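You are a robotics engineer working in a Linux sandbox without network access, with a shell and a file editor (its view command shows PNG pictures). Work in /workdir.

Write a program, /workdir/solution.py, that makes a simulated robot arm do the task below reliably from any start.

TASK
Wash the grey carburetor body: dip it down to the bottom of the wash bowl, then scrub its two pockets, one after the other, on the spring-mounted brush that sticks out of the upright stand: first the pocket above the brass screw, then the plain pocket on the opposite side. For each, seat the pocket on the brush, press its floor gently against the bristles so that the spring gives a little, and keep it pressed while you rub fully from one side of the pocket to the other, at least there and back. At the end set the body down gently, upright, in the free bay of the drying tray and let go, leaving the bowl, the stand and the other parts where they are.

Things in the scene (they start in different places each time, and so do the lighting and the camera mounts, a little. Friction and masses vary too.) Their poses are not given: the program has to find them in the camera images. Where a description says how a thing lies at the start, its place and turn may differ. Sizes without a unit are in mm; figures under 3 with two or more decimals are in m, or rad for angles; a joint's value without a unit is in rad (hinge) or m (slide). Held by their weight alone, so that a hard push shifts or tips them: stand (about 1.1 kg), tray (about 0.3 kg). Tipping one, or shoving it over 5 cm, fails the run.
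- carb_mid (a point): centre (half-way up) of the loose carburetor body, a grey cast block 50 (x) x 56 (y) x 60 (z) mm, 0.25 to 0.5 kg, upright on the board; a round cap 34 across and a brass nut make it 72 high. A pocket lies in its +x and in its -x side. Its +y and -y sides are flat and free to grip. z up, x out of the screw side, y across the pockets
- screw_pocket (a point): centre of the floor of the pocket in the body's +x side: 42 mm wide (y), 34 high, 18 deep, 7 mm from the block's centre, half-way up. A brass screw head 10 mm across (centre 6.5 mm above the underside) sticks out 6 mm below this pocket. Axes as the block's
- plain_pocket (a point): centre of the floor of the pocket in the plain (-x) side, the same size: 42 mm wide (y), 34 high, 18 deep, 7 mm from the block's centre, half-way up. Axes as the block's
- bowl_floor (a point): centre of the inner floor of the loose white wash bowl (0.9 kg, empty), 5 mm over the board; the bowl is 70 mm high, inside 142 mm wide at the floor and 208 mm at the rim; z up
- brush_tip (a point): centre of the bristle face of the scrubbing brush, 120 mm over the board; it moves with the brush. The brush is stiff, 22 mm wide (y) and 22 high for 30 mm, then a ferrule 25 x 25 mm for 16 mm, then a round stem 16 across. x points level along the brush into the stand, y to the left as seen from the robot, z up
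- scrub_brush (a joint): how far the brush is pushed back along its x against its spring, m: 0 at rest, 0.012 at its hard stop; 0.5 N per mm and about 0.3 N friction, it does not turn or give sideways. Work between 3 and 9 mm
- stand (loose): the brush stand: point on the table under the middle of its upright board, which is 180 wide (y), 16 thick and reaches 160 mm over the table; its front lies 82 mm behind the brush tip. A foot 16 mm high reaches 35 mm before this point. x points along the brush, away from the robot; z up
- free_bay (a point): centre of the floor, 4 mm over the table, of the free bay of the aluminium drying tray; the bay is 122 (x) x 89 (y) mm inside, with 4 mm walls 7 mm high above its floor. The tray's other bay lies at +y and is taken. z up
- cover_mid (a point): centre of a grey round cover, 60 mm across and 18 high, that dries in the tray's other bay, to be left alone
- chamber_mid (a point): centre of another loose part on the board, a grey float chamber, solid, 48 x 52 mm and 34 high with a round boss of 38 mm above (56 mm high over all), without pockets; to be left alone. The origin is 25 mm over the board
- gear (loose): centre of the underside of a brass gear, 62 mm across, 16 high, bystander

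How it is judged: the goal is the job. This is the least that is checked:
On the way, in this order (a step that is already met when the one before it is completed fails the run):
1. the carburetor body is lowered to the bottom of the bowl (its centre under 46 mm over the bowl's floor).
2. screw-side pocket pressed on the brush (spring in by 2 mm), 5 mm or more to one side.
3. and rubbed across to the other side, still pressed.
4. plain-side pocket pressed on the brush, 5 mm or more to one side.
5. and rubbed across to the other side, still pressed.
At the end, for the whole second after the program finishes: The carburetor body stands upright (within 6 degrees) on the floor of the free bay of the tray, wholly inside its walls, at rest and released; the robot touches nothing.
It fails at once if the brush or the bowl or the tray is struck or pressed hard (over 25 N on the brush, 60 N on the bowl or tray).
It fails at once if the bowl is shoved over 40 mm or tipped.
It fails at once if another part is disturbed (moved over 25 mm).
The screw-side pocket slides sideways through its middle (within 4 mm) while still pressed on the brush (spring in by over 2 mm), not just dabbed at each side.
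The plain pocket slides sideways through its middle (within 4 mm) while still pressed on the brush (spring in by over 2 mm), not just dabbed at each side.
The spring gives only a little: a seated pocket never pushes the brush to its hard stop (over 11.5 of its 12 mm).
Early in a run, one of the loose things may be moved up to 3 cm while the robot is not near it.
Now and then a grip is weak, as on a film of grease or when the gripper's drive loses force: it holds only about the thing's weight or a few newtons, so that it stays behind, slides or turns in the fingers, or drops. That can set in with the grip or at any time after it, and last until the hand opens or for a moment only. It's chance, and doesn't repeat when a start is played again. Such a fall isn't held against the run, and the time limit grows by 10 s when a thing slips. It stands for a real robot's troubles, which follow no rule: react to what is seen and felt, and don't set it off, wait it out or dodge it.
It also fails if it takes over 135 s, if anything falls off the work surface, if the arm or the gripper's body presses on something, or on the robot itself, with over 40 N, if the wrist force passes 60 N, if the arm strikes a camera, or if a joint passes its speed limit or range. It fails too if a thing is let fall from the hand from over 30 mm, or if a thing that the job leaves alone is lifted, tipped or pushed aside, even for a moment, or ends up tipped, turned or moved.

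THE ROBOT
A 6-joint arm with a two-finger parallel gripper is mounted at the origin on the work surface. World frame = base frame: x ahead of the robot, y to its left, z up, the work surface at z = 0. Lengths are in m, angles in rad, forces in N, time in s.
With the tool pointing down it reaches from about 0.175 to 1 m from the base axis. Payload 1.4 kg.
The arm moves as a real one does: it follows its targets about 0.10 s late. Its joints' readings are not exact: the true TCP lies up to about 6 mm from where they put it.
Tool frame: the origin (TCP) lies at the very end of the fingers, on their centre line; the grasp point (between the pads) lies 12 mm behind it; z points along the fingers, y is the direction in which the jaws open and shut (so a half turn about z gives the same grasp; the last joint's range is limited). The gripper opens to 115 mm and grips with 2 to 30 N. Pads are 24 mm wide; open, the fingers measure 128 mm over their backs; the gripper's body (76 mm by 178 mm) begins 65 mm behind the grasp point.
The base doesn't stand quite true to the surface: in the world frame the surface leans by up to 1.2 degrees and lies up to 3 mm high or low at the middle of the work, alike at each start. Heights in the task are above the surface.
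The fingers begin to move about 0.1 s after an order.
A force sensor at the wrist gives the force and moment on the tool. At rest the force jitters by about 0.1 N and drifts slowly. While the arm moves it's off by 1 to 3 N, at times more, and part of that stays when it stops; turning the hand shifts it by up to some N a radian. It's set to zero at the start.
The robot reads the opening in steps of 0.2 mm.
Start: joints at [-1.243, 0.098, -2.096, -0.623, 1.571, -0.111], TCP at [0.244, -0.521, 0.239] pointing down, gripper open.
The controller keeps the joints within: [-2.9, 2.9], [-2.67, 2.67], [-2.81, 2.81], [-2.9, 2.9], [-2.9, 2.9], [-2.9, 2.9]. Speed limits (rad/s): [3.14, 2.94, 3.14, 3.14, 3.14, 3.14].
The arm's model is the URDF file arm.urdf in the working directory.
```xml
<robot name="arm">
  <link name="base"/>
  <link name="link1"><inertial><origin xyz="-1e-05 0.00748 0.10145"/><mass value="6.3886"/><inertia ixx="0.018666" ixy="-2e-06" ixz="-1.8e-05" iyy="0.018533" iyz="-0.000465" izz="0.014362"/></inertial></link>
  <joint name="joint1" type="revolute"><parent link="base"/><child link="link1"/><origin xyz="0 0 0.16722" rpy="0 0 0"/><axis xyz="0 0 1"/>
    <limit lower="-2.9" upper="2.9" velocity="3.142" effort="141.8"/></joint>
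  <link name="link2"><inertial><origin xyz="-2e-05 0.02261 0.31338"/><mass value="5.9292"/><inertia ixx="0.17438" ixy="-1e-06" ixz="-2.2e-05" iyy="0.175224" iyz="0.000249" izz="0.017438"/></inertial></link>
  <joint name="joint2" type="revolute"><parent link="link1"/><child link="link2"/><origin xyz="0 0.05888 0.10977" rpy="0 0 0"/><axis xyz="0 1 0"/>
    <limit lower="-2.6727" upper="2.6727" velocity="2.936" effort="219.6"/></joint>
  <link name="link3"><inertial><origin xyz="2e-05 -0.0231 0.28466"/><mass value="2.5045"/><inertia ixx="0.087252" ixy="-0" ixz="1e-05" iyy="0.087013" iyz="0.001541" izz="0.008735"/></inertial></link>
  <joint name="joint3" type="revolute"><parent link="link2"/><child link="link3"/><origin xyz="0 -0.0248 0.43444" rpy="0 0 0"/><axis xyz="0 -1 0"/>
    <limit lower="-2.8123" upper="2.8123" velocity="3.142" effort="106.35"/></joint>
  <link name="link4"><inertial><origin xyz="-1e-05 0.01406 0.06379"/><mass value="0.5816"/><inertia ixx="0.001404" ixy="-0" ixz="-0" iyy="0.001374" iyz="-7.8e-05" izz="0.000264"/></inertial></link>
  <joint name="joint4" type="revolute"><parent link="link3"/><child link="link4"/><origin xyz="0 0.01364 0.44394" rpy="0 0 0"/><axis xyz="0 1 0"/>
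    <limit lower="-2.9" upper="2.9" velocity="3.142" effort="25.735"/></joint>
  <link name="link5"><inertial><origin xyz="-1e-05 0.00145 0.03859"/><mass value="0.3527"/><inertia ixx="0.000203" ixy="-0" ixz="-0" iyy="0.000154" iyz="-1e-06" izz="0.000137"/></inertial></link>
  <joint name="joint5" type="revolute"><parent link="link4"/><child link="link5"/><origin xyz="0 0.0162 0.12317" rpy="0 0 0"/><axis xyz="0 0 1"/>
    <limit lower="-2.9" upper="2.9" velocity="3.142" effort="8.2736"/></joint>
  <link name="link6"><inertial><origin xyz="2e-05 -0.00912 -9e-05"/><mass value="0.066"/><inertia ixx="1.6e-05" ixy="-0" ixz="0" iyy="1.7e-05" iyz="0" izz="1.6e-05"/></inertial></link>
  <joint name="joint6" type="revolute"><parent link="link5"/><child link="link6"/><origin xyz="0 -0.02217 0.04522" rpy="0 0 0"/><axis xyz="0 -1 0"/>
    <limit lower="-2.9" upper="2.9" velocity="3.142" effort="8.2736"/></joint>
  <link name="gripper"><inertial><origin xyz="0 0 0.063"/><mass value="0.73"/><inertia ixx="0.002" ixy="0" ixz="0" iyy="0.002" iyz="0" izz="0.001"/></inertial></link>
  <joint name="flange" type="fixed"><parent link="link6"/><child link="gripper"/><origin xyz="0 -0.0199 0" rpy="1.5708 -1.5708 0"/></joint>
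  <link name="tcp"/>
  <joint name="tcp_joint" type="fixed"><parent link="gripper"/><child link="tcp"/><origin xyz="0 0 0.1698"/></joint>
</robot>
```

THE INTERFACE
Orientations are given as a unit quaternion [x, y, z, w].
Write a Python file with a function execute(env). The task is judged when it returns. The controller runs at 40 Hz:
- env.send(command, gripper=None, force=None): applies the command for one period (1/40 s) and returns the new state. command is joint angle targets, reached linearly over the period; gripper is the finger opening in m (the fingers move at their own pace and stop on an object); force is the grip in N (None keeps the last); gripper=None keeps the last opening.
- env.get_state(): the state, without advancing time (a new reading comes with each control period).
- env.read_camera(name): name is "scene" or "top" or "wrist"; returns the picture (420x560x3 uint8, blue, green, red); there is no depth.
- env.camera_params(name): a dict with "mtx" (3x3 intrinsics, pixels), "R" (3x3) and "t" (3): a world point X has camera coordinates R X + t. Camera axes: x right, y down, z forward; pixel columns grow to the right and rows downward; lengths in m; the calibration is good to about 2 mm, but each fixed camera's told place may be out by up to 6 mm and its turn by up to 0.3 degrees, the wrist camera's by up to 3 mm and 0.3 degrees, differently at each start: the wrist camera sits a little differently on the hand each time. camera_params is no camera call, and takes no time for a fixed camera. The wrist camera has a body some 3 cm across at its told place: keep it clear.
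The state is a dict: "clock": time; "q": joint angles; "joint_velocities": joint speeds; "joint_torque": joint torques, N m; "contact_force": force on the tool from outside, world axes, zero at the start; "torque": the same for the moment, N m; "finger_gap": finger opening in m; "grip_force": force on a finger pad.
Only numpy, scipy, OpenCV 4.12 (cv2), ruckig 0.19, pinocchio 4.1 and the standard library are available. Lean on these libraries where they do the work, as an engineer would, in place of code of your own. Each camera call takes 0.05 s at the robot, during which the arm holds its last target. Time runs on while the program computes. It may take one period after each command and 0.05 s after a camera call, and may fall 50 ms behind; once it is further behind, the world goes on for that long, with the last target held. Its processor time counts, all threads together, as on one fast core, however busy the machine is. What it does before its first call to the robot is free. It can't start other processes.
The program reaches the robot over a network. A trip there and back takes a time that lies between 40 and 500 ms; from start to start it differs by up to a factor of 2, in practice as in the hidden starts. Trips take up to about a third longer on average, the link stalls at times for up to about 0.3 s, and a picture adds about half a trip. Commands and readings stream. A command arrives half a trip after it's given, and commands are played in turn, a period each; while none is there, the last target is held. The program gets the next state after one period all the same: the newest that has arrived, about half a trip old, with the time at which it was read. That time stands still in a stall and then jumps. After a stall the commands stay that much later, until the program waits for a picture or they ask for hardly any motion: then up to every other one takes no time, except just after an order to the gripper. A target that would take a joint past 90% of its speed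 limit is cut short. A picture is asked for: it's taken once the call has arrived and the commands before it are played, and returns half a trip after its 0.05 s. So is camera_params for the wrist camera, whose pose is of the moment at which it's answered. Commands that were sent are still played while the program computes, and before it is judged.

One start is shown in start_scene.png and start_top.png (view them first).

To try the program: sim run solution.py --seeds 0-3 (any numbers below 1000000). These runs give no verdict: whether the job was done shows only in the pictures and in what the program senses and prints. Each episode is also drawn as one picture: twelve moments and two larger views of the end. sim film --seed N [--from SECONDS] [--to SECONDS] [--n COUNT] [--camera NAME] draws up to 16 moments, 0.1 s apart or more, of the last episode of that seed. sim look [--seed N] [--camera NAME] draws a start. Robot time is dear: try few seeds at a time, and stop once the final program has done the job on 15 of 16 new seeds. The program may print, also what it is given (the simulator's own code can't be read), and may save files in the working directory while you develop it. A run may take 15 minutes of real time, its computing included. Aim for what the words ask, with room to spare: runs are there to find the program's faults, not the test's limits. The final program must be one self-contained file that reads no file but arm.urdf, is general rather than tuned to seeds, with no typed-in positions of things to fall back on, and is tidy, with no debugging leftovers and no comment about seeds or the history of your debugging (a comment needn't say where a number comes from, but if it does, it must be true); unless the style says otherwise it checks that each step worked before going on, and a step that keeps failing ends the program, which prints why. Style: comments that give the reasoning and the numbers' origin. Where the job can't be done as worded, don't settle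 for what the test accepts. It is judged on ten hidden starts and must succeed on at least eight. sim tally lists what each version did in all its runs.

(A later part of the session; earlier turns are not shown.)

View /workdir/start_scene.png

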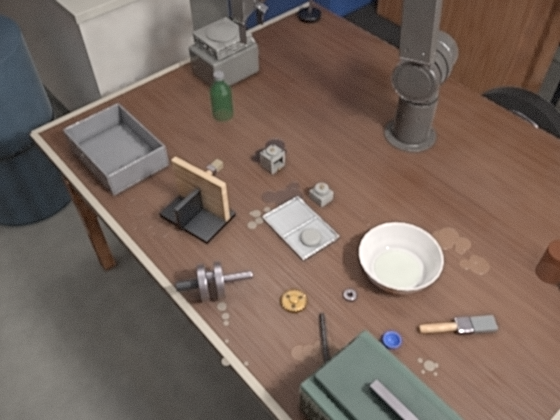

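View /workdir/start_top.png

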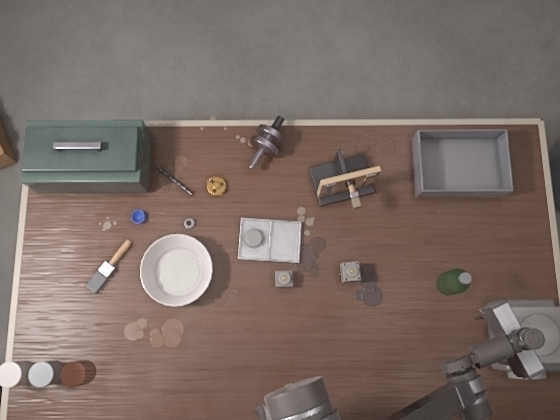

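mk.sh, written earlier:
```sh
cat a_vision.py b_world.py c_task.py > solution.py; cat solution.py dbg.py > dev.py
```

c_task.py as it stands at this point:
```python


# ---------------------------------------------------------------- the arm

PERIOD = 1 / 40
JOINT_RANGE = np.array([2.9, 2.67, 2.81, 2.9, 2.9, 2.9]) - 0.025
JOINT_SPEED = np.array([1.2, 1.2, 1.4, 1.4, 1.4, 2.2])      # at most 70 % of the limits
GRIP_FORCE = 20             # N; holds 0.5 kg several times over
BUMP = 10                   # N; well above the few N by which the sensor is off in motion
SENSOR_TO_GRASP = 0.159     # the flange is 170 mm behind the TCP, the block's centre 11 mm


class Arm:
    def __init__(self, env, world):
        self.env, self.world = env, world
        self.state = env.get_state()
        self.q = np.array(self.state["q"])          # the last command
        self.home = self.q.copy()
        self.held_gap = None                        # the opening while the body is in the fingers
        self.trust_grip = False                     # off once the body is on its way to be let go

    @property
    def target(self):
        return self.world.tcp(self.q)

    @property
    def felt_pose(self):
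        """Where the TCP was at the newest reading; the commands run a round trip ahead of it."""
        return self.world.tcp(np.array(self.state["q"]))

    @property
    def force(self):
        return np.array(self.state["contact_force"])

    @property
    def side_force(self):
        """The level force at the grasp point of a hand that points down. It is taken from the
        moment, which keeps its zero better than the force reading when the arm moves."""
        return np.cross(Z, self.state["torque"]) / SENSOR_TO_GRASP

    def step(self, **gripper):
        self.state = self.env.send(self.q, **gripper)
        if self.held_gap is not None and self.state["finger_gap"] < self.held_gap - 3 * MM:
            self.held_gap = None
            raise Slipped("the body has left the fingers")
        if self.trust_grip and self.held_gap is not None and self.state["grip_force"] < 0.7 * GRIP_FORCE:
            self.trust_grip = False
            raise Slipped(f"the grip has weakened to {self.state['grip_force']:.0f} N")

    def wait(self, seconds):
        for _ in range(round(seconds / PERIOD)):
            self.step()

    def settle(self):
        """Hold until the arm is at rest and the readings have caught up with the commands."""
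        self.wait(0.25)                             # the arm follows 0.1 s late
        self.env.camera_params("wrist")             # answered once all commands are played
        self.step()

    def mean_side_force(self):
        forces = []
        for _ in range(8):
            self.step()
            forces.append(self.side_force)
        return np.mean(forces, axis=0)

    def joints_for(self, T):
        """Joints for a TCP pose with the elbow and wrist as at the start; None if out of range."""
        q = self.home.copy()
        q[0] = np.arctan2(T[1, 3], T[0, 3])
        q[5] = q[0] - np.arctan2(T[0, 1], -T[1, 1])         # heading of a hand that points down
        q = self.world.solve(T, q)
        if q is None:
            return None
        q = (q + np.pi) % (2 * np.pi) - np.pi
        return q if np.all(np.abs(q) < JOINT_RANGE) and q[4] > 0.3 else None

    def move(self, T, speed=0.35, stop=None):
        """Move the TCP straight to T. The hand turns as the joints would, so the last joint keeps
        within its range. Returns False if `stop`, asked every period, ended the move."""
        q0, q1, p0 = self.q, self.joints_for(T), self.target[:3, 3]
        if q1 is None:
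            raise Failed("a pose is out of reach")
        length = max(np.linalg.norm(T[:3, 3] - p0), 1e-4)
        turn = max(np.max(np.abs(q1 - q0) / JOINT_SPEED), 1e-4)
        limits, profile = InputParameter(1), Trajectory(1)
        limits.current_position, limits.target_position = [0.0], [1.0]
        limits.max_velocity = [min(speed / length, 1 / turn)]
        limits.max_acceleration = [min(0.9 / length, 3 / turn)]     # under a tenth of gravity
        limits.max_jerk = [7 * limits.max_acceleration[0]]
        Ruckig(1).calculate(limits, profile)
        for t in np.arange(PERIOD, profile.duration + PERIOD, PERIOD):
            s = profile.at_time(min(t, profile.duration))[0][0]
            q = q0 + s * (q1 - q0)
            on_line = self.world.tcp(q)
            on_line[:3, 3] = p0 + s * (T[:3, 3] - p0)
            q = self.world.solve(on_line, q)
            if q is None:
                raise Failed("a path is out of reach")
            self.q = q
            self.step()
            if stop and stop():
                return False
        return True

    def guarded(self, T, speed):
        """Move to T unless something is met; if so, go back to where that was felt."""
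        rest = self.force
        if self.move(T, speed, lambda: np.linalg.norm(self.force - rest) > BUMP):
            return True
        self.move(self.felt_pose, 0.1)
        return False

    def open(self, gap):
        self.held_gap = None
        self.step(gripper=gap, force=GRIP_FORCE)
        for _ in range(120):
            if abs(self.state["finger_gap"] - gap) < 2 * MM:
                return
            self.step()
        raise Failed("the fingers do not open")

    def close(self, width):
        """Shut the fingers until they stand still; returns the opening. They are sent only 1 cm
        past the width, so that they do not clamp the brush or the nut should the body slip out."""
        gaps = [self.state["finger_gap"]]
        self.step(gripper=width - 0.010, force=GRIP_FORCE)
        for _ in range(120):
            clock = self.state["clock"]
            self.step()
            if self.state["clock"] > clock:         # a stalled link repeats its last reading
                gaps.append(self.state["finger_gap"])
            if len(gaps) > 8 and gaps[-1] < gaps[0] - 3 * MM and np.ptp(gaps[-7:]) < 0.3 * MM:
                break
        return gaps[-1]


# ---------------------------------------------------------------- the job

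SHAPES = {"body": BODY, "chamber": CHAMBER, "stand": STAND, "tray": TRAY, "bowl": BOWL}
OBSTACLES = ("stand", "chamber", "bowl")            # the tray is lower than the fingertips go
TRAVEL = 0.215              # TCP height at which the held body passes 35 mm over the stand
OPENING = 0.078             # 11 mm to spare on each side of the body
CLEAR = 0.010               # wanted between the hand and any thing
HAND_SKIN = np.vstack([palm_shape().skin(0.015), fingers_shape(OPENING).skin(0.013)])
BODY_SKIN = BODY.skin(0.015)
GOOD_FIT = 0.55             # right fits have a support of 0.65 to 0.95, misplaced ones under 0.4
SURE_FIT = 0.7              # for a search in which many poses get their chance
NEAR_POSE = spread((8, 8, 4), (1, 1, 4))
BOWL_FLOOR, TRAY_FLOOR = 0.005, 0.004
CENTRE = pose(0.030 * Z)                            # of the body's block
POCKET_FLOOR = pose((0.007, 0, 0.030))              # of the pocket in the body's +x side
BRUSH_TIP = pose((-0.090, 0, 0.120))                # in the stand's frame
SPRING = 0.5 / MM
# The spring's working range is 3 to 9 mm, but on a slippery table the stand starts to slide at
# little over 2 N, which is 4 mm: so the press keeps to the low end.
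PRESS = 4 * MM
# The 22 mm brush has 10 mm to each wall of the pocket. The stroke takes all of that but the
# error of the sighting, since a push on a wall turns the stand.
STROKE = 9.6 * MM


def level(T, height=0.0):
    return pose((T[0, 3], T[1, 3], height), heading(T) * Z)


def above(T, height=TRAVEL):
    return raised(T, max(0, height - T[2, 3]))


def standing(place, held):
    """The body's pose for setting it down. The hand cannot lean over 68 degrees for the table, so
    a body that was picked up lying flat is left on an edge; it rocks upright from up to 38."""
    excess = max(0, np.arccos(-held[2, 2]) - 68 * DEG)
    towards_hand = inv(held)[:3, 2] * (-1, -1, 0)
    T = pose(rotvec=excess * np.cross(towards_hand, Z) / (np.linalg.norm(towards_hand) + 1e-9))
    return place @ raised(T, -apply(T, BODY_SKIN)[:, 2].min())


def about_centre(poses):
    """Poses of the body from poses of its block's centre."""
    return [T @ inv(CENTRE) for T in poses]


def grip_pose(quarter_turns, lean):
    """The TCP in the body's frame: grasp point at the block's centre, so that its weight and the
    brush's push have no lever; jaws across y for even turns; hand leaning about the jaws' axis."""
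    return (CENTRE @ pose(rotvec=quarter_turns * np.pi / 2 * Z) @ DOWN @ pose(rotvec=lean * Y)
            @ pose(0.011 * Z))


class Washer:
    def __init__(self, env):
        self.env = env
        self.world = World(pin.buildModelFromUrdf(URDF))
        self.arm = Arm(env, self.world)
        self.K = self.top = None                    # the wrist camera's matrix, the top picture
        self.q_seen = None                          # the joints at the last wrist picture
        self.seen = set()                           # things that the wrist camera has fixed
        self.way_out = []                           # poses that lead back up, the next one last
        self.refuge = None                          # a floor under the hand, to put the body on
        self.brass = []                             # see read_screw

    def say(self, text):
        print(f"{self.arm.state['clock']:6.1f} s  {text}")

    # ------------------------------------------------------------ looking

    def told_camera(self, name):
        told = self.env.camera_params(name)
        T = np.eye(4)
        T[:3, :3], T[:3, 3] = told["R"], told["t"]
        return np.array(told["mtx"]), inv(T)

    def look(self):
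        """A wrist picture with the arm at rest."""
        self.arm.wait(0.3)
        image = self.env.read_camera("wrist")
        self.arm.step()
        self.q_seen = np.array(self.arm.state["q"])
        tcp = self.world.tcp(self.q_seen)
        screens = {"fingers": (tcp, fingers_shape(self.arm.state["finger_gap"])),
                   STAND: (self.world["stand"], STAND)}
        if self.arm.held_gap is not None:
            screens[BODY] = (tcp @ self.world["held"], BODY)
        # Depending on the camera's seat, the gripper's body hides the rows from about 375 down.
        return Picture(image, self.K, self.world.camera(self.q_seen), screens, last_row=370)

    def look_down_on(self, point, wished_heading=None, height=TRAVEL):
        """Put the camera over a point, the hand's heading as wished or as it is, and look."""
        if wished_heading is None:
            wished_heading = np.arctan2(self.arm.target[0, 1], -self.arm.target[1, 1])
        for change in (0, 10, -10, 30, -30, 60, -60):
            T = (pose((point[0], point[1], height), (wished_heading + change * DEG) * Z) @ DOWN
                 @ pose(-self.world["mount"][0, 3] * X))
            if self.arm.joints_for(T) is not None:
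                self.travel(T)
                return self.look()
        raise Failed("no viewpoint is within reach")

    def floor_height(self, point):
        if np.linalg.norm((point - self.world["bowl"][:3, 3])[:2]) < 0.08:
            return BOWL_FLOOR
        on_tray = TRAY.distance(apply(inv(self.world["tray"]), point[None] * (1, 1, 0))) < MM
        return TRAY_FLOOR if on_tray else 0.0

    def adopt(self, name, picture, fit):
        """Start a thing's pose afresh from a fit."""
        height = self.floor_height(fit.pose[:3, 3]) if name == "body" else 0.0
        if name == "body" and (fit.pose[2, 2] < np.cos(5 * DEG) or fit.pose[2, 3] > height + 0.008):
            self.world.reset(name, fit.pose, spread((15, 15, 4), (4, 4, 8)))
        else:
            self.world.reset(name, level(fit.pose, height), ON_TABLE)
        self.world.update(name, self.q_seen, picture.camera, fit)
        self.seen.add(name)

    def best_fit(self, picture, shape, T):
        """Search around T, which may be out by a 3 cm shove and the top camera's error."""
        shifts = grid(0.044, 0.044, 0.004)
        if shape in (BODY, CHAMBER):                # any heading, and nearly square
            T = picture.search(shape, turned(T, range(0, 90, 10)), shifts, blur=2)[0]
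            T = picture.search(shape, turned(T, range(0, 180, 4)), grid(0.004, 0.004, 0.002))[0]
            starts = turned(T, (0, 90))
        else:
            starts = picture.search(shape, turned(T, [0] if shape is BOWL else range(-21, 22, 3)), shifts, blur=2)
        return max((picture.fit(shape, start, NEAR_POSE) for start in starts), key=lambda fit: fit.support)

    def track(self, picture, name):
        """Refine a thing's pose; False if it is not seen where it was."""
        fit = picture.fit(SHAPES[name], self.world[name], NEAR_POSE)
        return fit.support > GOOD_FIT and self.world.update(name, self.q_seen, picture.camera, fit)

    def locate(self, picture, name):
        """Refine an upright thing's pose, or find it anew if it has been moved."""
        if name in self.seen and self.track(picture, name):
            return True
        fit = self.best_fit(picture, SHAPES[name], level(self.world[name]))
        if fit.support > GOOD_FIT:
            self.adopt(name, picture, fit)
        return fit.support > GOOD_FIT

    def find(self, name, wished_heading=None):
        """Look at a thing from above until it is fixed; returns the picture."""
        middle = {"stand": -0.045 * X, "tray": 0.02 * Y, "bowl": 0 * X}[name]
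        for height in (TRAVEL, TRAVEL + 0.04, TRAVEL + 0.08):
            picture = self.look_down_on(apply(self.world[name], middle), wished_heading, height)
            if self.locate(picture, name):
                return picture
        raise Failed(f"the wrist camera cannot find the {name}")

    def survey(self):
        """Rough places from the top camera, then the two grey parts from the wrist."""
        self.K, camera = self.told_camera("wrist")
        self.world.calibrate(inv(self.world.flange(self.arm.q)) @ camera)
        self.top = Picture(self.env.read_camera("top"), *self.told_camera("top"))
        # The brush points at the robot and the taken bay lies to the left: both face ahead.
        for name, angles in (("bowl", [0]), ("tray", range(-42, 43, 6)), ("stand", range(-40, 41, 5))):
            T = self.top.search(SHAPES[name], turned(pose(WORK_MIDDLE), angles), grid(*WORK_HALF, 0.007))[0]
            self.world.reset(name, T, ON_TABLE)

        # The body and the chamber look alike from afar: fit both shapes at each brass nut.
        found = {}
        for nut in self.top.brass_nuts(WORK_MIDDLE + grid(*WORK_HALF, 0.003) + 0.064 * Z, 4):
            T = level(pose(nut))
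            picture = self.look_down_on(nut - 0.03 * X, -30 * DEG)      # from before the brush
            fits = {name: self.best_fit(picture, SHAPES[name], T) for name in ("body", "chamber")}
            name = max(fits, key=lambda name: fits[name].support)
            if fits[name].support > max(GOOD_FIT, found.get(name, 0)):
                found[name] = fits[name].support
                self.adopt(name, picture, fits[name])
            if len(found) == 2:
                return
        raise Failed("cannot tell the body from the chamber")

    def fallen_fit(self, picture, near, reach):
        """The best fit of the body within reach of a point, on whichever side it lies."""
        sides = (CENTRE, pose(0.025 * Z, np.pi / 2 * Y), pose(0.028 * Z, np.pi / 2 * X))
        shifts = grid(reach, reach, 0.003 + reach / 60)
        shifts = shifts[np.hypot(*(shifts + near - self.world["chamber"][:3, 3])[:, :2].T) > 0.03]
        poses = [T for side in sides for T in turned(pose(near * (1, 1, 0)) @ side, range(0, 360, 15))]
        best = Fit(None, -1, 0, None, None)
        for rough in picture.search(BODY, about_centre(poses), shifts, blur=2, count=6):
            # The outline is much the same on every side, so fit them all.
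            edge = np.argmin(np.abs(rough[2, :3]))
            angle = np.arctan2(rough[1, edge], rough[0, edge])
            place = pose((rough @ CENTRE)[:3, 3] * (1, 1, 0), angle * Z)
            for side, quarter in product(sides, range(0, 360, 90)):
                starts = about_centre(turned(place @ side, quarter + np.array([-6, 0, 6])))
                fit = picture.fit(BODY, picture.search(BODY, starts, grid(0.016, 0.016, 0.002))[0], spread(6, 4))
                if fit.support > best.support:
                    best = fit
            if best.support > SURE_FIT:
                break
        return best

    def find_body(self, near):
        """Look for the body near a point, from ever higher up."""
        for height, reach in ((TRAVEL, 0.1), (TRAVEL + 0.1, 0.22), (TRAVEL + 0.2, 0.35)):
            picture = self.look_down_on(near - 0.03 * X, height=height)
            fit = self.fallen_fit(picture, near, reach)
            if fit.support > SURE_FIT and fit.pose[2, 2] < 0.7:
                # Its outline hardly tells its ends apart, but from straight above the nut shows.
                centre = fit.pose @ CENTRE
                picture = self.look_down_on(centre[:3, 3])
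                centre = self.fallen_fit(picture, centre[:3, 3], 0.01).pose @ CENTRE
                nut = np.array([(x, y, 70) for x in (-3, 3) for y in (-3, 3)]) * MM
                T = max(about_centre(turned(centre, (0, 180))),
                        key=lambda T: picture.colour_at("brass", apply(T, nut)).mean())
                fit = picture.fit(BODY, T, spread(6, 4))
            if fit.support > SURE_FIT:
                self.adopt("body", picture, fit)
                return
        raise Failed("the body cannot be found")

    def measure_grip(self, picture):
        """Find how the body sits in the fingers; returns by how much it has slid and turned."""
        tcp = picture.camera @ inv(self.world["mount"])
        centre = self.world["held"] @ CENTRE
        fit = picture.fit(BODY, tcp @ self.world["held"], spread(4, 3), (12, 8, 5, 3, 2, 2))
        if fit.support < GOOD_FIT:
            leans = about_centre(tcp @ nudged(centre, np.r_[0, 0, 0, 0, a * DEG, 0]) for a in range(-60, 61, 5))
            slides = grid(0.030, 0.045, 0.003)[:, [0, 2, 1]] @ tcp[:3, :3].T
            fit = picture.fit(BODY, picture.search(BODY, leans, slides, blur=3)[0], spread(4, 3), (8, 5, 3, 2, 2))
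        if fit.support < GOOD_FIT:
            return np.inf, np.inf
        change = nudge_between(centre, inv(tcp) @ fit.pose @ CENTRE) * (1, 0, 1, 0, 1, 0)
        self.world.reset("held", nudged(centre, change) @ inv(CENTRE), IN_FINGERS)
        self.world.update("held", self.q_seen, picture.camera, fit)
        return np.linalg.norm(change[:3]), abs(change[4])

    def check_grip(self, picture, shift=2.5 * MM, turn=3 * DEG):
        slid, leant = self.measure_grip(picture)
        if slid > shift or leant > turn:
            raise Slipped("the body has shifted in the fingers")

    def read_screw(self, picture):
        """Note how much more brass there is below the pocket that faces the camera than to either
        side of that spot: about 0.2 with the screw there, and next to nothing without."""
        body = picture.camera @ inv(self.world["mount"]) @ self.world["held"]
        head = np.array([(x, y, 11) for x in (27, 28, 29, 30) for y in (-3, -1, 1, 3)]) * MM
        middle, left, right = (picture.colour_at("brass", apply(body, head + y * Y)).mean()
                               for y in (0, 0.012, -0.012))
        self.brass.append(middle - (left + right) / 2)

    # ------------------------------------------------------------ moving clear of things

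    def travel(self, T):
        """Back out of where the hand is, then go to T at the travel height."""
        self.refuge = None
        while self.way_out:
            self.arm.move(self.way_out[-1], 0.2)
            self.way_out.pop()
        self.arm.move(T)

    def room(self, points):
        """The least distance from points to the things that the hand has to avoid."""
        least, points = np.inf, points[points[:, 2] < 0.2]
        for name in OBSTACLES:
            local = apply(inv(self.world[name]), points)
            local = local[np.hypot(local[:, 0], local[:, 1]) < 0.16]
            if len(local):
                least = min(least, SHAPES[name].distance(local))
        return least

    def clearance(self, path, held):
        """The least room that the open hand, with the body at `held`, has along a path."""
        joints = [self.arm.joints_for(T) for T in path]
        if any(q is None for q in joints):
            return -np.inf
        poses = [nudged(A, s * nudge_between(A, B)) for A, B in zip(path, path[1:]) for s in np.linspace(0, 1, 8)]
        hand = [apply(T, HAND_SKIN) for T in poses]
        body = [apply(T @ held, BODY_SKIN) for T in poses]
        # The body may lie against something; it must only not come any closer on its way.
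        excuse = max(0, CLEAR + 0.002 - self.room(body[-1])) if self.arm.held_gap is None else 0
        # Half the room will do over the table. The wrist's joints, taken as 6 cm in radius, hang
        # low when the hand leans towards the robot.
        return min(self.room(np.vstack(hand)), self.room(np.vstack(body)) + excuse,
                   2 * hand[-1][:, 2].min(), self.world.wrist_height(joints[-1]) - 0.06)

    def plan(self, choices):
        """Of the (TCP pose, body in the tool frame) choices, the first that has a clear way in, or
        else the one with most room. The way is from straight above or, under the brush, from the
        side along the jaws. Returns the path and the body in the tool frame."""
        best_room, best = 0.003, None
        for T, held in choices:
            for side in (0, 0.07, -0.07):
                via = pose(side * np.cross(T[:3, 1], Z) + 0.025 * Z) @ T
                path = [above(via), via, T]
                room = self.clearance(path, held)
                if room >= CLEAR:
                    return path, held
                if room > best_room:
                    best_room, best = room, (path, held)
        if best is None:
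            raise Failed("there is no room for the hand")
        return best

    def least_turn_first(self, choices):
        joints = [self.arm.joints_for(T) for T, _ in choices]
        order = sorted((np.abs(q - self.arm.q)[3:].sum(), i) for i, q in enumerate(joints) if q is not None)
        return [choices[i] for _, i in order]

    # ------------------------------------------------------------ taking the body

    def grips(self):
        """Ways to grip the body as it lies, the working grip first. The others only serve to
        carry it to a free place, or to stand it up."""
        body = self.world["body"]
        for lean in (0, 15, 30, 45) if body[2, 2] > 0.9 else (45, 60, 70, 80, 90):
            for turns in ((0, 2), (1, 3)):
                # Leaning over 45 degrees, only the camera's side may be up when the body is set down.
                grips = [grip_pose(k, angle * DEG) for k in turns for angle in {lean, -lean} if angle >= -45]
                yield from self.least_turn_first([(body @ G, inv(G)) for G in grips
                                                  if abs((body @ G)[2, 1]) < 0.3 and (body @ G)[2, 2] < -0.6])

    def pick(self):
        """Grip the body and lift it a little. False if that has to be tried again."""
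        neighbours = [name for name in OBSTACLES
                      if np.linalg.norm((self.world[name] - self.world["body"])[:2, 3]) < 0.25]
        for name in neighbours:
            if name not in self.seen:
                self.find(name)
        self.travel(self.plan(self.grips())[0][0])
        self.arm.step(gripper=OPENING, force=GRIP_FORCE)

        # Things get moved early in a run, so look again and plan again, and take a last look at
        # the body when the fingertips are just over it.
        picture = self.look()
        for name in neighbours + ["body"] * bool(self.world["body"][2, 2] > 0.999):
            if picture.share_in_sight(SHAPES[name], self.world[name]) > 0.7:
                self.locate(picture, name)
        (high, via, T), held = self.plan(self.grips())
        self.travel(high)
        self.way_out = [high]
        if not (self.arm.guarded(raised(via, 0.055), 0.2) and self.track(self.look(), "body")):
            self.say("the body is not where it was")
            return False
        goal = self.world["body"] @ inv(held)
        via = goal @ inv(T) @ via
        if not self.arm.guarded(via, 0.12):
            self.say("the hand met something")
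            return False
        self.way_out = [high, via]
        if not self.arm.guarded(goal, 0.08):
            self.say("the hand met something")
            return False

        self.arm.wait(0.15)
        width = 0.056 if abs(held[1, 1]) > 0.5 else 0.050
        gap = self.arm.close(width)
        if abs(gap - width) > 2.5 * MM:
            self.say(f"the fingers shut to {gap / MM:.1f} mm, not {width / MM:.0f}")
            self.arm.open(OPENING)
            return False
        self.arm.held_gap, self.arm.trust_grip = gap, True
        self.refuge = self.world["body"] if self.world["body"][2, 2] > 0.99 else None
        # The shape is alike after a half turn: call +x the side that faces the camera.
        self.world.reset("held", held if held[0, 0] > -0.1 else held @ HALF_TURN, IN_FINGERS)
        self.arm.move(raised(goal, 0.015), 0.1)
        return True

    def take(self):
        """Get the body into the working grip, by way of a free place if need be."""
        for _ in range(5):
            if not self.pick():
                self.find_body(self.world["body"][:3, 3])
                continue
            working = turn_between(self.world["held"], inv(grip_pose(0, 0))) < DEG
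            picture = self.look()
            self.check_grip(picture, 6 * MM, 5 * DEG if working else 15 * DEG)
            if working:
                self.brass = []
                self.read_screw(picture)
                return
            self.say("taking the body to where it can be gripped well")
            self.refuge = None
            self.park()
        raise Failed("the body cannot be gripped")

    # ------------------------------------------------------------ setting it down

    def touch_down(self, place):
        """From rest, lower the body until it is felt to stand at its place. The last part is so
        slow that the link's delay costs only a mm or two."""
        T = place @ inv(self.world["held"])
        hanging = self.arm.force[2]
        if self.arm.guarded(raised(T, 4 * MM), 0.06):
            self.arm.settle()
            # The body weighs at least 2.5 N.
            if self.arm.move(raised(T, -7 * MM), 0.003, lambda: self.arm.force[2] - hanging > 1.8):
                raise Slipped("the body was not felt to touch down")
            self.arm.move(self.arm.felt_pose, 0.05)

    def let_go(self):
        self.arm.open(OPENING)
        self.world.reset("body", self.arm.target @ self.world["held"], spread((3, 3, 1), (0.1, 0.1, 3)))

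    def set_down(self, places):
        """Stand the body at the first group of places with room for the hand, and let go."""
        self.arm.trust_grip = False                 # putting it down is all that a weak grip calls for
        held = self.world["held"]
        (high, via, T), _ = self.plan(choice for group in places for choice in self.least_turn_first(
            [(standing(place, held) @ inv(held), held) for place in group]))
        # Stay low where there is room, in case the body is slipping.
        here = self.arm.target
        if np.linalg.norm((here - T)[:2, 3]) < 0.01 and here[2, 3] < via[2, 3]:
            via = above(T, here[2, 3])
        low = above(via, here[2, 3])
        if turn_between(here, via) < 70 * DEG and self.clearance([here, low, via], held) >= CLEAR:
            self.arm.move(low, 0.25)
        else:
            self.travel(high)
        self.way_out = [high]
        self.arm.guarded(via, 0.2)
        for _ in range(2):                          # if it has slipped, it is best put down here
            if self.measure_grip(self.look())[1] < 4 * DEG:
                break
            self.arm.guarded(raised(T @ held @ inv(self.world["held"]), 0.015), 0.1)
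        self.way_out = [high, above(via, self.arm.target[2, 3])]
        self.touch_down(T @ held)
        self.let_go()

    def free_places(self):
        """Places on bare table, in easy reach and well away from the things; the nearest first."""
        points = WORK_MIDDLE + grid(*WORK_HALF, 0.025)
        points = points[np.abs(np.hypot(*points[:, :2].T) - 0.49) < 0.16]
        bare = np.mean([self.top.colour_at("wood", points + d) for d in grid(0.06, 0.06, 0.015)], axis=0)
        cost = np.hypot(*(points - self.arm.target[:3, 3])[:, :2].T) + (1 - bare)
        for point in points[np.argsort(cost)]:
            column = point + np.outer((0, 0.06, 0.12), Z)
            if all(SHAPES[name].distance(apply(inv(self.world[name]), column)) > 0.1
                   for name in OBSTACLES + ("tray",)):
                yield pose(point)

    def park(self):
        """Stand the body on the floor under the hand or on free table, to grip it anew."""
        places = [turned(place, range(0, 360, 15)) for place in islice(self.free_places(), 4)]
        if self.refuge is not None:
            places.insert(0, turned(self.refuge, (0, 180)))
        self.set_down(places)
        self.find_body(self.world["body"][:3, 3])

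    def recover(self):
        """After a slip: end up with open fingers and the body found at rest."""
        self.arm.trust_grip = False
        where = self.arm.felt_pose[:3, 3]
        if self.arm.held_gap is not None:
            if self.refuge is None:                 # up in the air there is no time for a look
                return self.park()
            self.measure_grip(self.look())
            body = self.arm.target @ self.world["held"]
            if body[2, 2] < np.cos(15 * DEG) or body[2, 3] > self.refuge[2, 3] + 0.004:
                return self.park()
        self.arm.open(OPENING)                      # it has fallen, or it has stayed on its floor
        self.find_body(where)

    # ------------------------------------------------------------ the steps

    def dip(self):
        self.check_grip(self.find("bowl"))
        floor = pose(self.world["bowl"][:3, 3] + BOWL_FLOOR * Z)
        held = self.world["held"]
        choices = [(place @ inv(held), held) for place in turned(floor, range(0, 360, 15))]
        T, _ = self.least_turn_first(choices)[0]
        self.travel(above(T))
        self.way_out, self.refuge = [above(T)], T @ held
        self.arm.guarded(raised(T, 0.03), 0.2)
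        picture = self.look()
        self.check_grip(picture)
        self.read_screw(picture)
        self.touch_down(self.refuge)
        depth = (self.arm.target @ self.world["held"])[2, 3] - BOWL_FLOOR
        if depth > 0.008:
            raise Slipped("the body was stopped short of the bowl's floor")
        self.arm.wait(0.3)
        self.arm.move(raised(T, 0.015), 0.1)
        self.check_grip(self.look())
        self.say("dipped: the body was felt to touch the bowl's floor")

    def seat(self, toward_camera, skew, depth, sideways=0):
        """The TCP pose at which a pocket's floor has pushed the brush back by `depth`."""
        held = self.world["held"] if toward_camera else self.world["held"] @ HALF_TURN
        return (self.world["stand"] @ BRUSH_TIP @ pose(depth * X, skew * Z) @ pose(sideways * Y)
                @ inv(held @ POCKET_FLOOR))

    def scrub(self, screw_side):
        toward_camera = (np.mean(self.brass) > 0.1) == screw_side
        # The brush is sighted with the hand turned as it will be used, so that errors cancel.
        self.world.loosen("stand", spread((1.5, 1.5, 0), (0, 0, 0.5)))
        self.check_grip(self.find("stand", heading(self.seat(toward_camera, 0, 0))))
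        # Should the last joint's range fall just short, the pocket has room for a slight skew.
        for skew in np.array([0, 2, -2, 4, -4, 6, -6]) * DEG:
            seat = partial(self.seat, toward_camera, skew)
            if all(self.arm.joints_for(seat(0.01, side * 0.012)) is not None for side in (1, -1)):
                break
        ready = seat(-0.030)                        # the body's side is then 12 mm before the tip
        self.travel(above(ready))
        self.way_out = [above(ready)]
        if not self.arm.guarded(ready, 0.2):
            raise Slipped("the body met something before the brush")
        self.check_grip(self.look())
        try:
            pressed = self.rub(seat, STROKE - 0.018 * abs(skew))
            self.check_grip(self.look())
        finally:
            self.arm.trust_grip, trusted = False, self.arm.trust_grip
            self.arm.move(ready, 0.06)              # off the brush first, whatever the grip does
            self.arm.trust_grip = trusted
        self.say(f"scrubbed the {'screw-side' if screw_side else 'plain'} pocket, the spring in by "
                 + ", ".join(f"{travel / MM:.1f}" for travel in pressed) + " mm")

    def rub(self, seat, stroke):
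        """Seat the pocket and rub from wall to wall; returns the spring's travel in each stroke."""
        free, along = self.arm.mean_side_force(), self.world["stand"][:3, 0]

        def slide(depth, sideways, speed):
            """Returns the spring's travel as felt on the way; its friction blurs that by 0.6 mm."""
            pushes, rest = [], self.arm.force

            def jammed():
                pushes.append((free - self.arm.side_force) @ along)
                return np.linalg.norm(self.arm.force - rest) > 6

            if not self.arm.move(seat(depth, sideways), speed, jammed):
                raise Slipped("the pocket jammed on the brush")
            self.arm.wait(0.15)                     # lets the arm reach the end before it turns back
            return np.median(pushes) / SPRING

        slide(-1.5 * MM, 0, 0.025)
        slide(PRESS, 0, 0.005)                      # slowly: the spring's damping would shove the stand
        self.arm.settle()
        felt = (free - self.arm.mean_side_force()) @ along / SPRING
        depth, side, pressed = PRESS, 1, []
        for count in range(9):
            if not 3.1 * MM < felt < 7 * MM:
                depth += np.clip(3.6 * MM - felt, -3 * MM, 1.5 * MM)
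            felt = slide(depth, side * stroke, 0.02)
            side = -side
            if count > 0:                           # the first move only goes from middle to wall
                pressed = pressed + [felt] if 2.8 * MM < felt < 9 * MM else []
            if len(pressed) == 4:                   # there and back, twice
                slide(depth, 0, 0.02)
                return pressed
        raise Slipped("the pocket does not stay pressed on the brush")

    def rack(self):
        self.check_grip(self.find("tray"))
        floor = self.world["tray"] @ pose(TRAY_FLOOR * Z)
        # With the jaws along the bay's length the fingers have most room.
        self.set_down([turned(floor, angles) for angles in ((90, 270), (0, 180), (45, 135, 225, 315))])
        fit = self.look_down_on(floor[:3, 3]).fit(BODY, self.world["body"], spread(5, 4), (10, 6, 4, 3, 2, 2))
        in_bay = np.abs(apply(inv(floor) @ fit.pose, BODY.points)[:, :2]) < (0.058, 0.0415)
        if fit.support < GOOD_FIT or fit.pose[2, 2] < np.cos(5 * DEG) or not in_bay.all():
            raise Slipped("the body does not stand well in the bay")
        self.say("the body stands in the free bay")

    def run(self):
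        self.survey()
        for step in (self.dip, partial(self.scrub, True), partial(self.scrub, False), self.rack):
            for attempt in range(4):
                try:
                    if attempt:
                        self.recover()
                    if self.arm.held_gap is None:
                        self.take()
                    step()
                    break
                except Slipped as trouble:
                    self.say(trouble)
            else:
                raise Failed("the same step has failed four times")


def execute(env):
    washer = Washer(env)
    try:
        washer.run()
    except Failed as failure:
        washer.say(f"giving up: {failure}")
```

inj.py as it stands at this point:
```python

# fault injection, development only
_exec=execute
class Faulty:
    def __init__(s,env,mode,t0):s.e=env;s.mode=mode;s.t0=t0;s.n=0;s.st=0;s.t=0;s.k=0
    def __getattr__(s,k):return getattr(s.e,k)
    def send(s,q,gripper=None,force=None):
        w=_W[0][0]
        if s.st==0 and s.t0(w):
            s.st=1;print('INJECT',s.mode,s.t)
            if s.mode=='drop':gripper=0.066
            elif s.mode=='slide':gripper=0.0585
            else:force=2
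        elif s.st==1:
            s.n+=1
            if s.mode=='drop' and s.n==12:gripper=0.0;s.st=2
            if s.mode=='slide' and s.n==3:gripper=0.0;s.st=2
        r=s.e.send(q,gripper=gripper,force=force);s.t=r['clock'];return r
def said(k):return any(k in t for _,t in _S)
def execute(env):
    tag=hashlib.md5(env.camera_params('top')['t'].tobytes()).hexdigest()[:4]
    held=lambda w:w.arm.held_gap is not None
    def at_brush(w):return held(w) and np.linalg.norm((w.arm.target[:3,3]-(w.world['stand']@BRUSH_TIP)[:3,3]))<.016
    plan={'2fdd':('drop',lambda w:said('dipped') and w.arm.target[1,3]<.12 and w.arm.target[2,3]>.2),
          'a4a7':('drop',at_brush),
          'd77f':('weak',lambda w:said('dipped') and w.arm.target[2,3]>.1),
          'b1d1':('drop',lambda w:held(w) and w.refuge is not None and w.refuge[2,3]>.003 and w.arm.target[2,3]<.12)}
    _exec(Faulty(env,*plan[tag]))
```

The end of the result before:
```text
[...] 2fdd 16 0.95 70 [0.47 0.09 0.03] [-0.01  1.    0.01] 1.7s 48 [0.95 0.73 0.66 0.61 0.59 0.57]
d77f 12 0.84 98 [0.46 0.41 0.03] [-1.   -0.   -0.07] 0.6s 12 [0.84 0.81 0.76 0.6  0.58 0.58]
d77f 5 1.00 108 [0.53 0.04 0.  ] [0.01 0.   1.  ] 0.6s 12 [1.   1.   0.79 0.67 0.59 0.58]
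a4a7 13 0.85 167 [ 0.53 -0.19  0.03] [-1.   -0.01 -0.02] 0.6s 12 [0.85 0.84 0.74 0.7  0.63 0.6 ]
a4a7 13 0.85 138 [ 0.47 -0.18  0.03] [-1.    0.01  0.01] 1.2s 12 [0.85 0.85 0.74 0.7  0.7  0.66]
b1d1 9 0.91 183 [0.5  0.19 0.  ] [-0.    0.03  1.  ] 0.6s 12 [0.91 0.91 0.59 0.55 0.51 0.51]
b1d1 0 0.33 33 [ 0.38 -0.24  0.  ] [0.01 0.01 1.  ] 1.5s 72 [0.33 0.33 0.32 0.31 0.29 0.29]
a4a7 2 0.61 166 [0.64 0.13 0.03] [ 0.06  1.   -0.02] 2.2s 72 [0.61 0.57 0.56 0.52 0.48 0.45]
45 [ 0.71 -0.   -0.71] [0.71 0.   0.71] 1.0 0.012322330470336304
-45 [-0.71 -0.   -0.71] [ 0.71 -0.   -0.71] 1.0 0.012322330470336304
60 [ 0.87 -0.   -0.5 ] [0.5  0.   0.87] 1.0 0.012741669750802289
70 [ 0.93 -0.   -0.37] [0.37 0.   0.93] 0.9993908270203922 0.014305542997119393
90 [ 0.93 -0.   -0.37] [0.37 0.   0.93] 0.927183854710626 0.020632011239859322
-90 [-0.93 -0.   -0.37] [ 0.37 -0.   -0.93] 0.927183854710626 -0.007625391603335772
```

```bash
cd /workdir; python3 - <<'E'
s=open('c_task.py').read()
def rep(a,b):
    global s
    assert a in s,a
    s=s.replace(a,b)
rep('''        if np.linalg.norm((here - T)[:2, 3]) < 0.01 and here[2, 3] < via[2, 3]:
            via = above(T, here[2, 3])
        low = above(via, here[2, 3])
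        if turn_between(here, via) < 70 * DEG and self.clearance([here, low, via], held) >= CLEAR:
            self.arm.move(low, 0.25)
        else:
            self.travel(high)
        self.way_out = [high]
        self.arm.guarded(via, 0.2)
''','''        low = above(via, here[2, 3])
        if turn_between(here, via) < 70 * DEG and self.clearance([here, low, via], held) >= CLEAR:
            self.way_out = [above(here)]
            self.arm.move(low, 0.25)
        else:
            self.travel(high)
        self.way_out = [high]
        self.arm.guarded(via, 0.2)
''')
rep("[high, above(via, self.arm.target[2, 3])]","[high, via]")
rep('''    def let_go(self):
        self.arm.open(OPENING)
        self.world.reset("body", self.arm.target @ self.world["held"], spread((3, 3, 1), (0.1, 0.1, 3)))

''','')
rep("        self.let_go()\n",'''        self.arm.open(OPENING)
        self.world.reset("body", T @ held, ON_TABLE)
''')
rep("            self.way_out = [above(here)]\n","            self.way_out = [high]\n")
rep('''            self.way_out = [high]
            self.arm.move(low, 0.25)''','''            self.way_out = []
            self.arm.move(low, 0.25)''')
rep('''            self.way_out.pop()
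        self.arm.move(T)''','''            self.way_out.pop()
        if self.arm.target[2, 3] < TRAVEL - 0.01:
            self.arm.move(above(self.arm.target), 0.2)
        self.arm.move(T)''')
open('c_task.py','w').write(s)
s=open('inj.py').read().replace("gripper=0.0;","gripper=0.046;").replace("s.n==12","s.n==8");open('inj.py','w').write(s)
E
sh mk.sh; cat dev.py inj.py > devi.py; time sim run devi.py --seeds 3,4,6
```

```text
seed 3: ran (37.05 s, 1.32 s of it while the program computed)
  peaks (forces smoothed over 0.04 s; joint_speed as a share of its limit): {'wrist_N': 7.17, 'joint_speed': 0.69}
  printed:
    TAG 2fdd
      28.5 s  dipped: the body was felt to touch the bowl's floor
    INJECT drop 30.6417
      31.1 s  the grip has weakened to 0 N
      31.4 s  the body has left the fingers
      35.4 s  giving up: there is no room for the hand
    x [-0.01  2.25 -2.38 -1.71  0.12  0.17  0.23 -0.13  1.96  0.81 -0.57  0.35] [ -2.74 -11.75  -4.88]
    brass [-0.  0.]
seed 4: ran (57.98 s, 3.66 s of it while the program computed)
  peaks (forces smoothed over 0.04 s; joint_speed as a share of its limit): {'wrist_N': 36.1, 'joint_speed': 0.7}
  printed:
    TAG d77f
      23.7 s  dipped: the body was felt to touch the bowl's floor
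    INJECT weak 24.15
      24.4 s  the grip has weakened to 2 N
      25.4 s  the body has left the fingers
      39.7 s  taking the body to where it can be gripped well
      55.8 s  giving up: the body cannot be found
    x [-0.01  1.22 -1.26 -2.76  1.33  0.6  -0.02 -0.68  0.56 -1.39  1.87  1.58] [-0.8  -3.33  4.6 ]
    brass [0.18 0.19]
seed 6: ran (44.7 s, 1.48 s of it while the program computed)
  peaks (forces smoothed over 0.04 s; joint_speed as a share of its limit): {'wrist_N': 11.52, 'joint_speed': 0.33}
  printed:
    TAG a4a7
      28.3 s  dipped: the body was felt to touch the bowl's floor
    INJECT drop 36.825
      37.7 s  the body has left the fingers
      42.9 s  giving up: there is no room for the hand
    x [-0.03  3.03 -3.62 -1.52  0.29  1.99 -0.14 -0.9   1.73  0.77  1.37  2.74] [-2.37 -7.61 -4.29]
    brass [-0.  0.]
seed 3 drawn, picture: /workdir/pics/film_43_3.png
seed 4 drawn, picture: /workdir/pics/film_43_4.png
seed 6 drawn, picture: /workdir/pics/film_43_6.png
3 run

real	2m6.238s
user	0m0.068s
sys	0m0.026s
```

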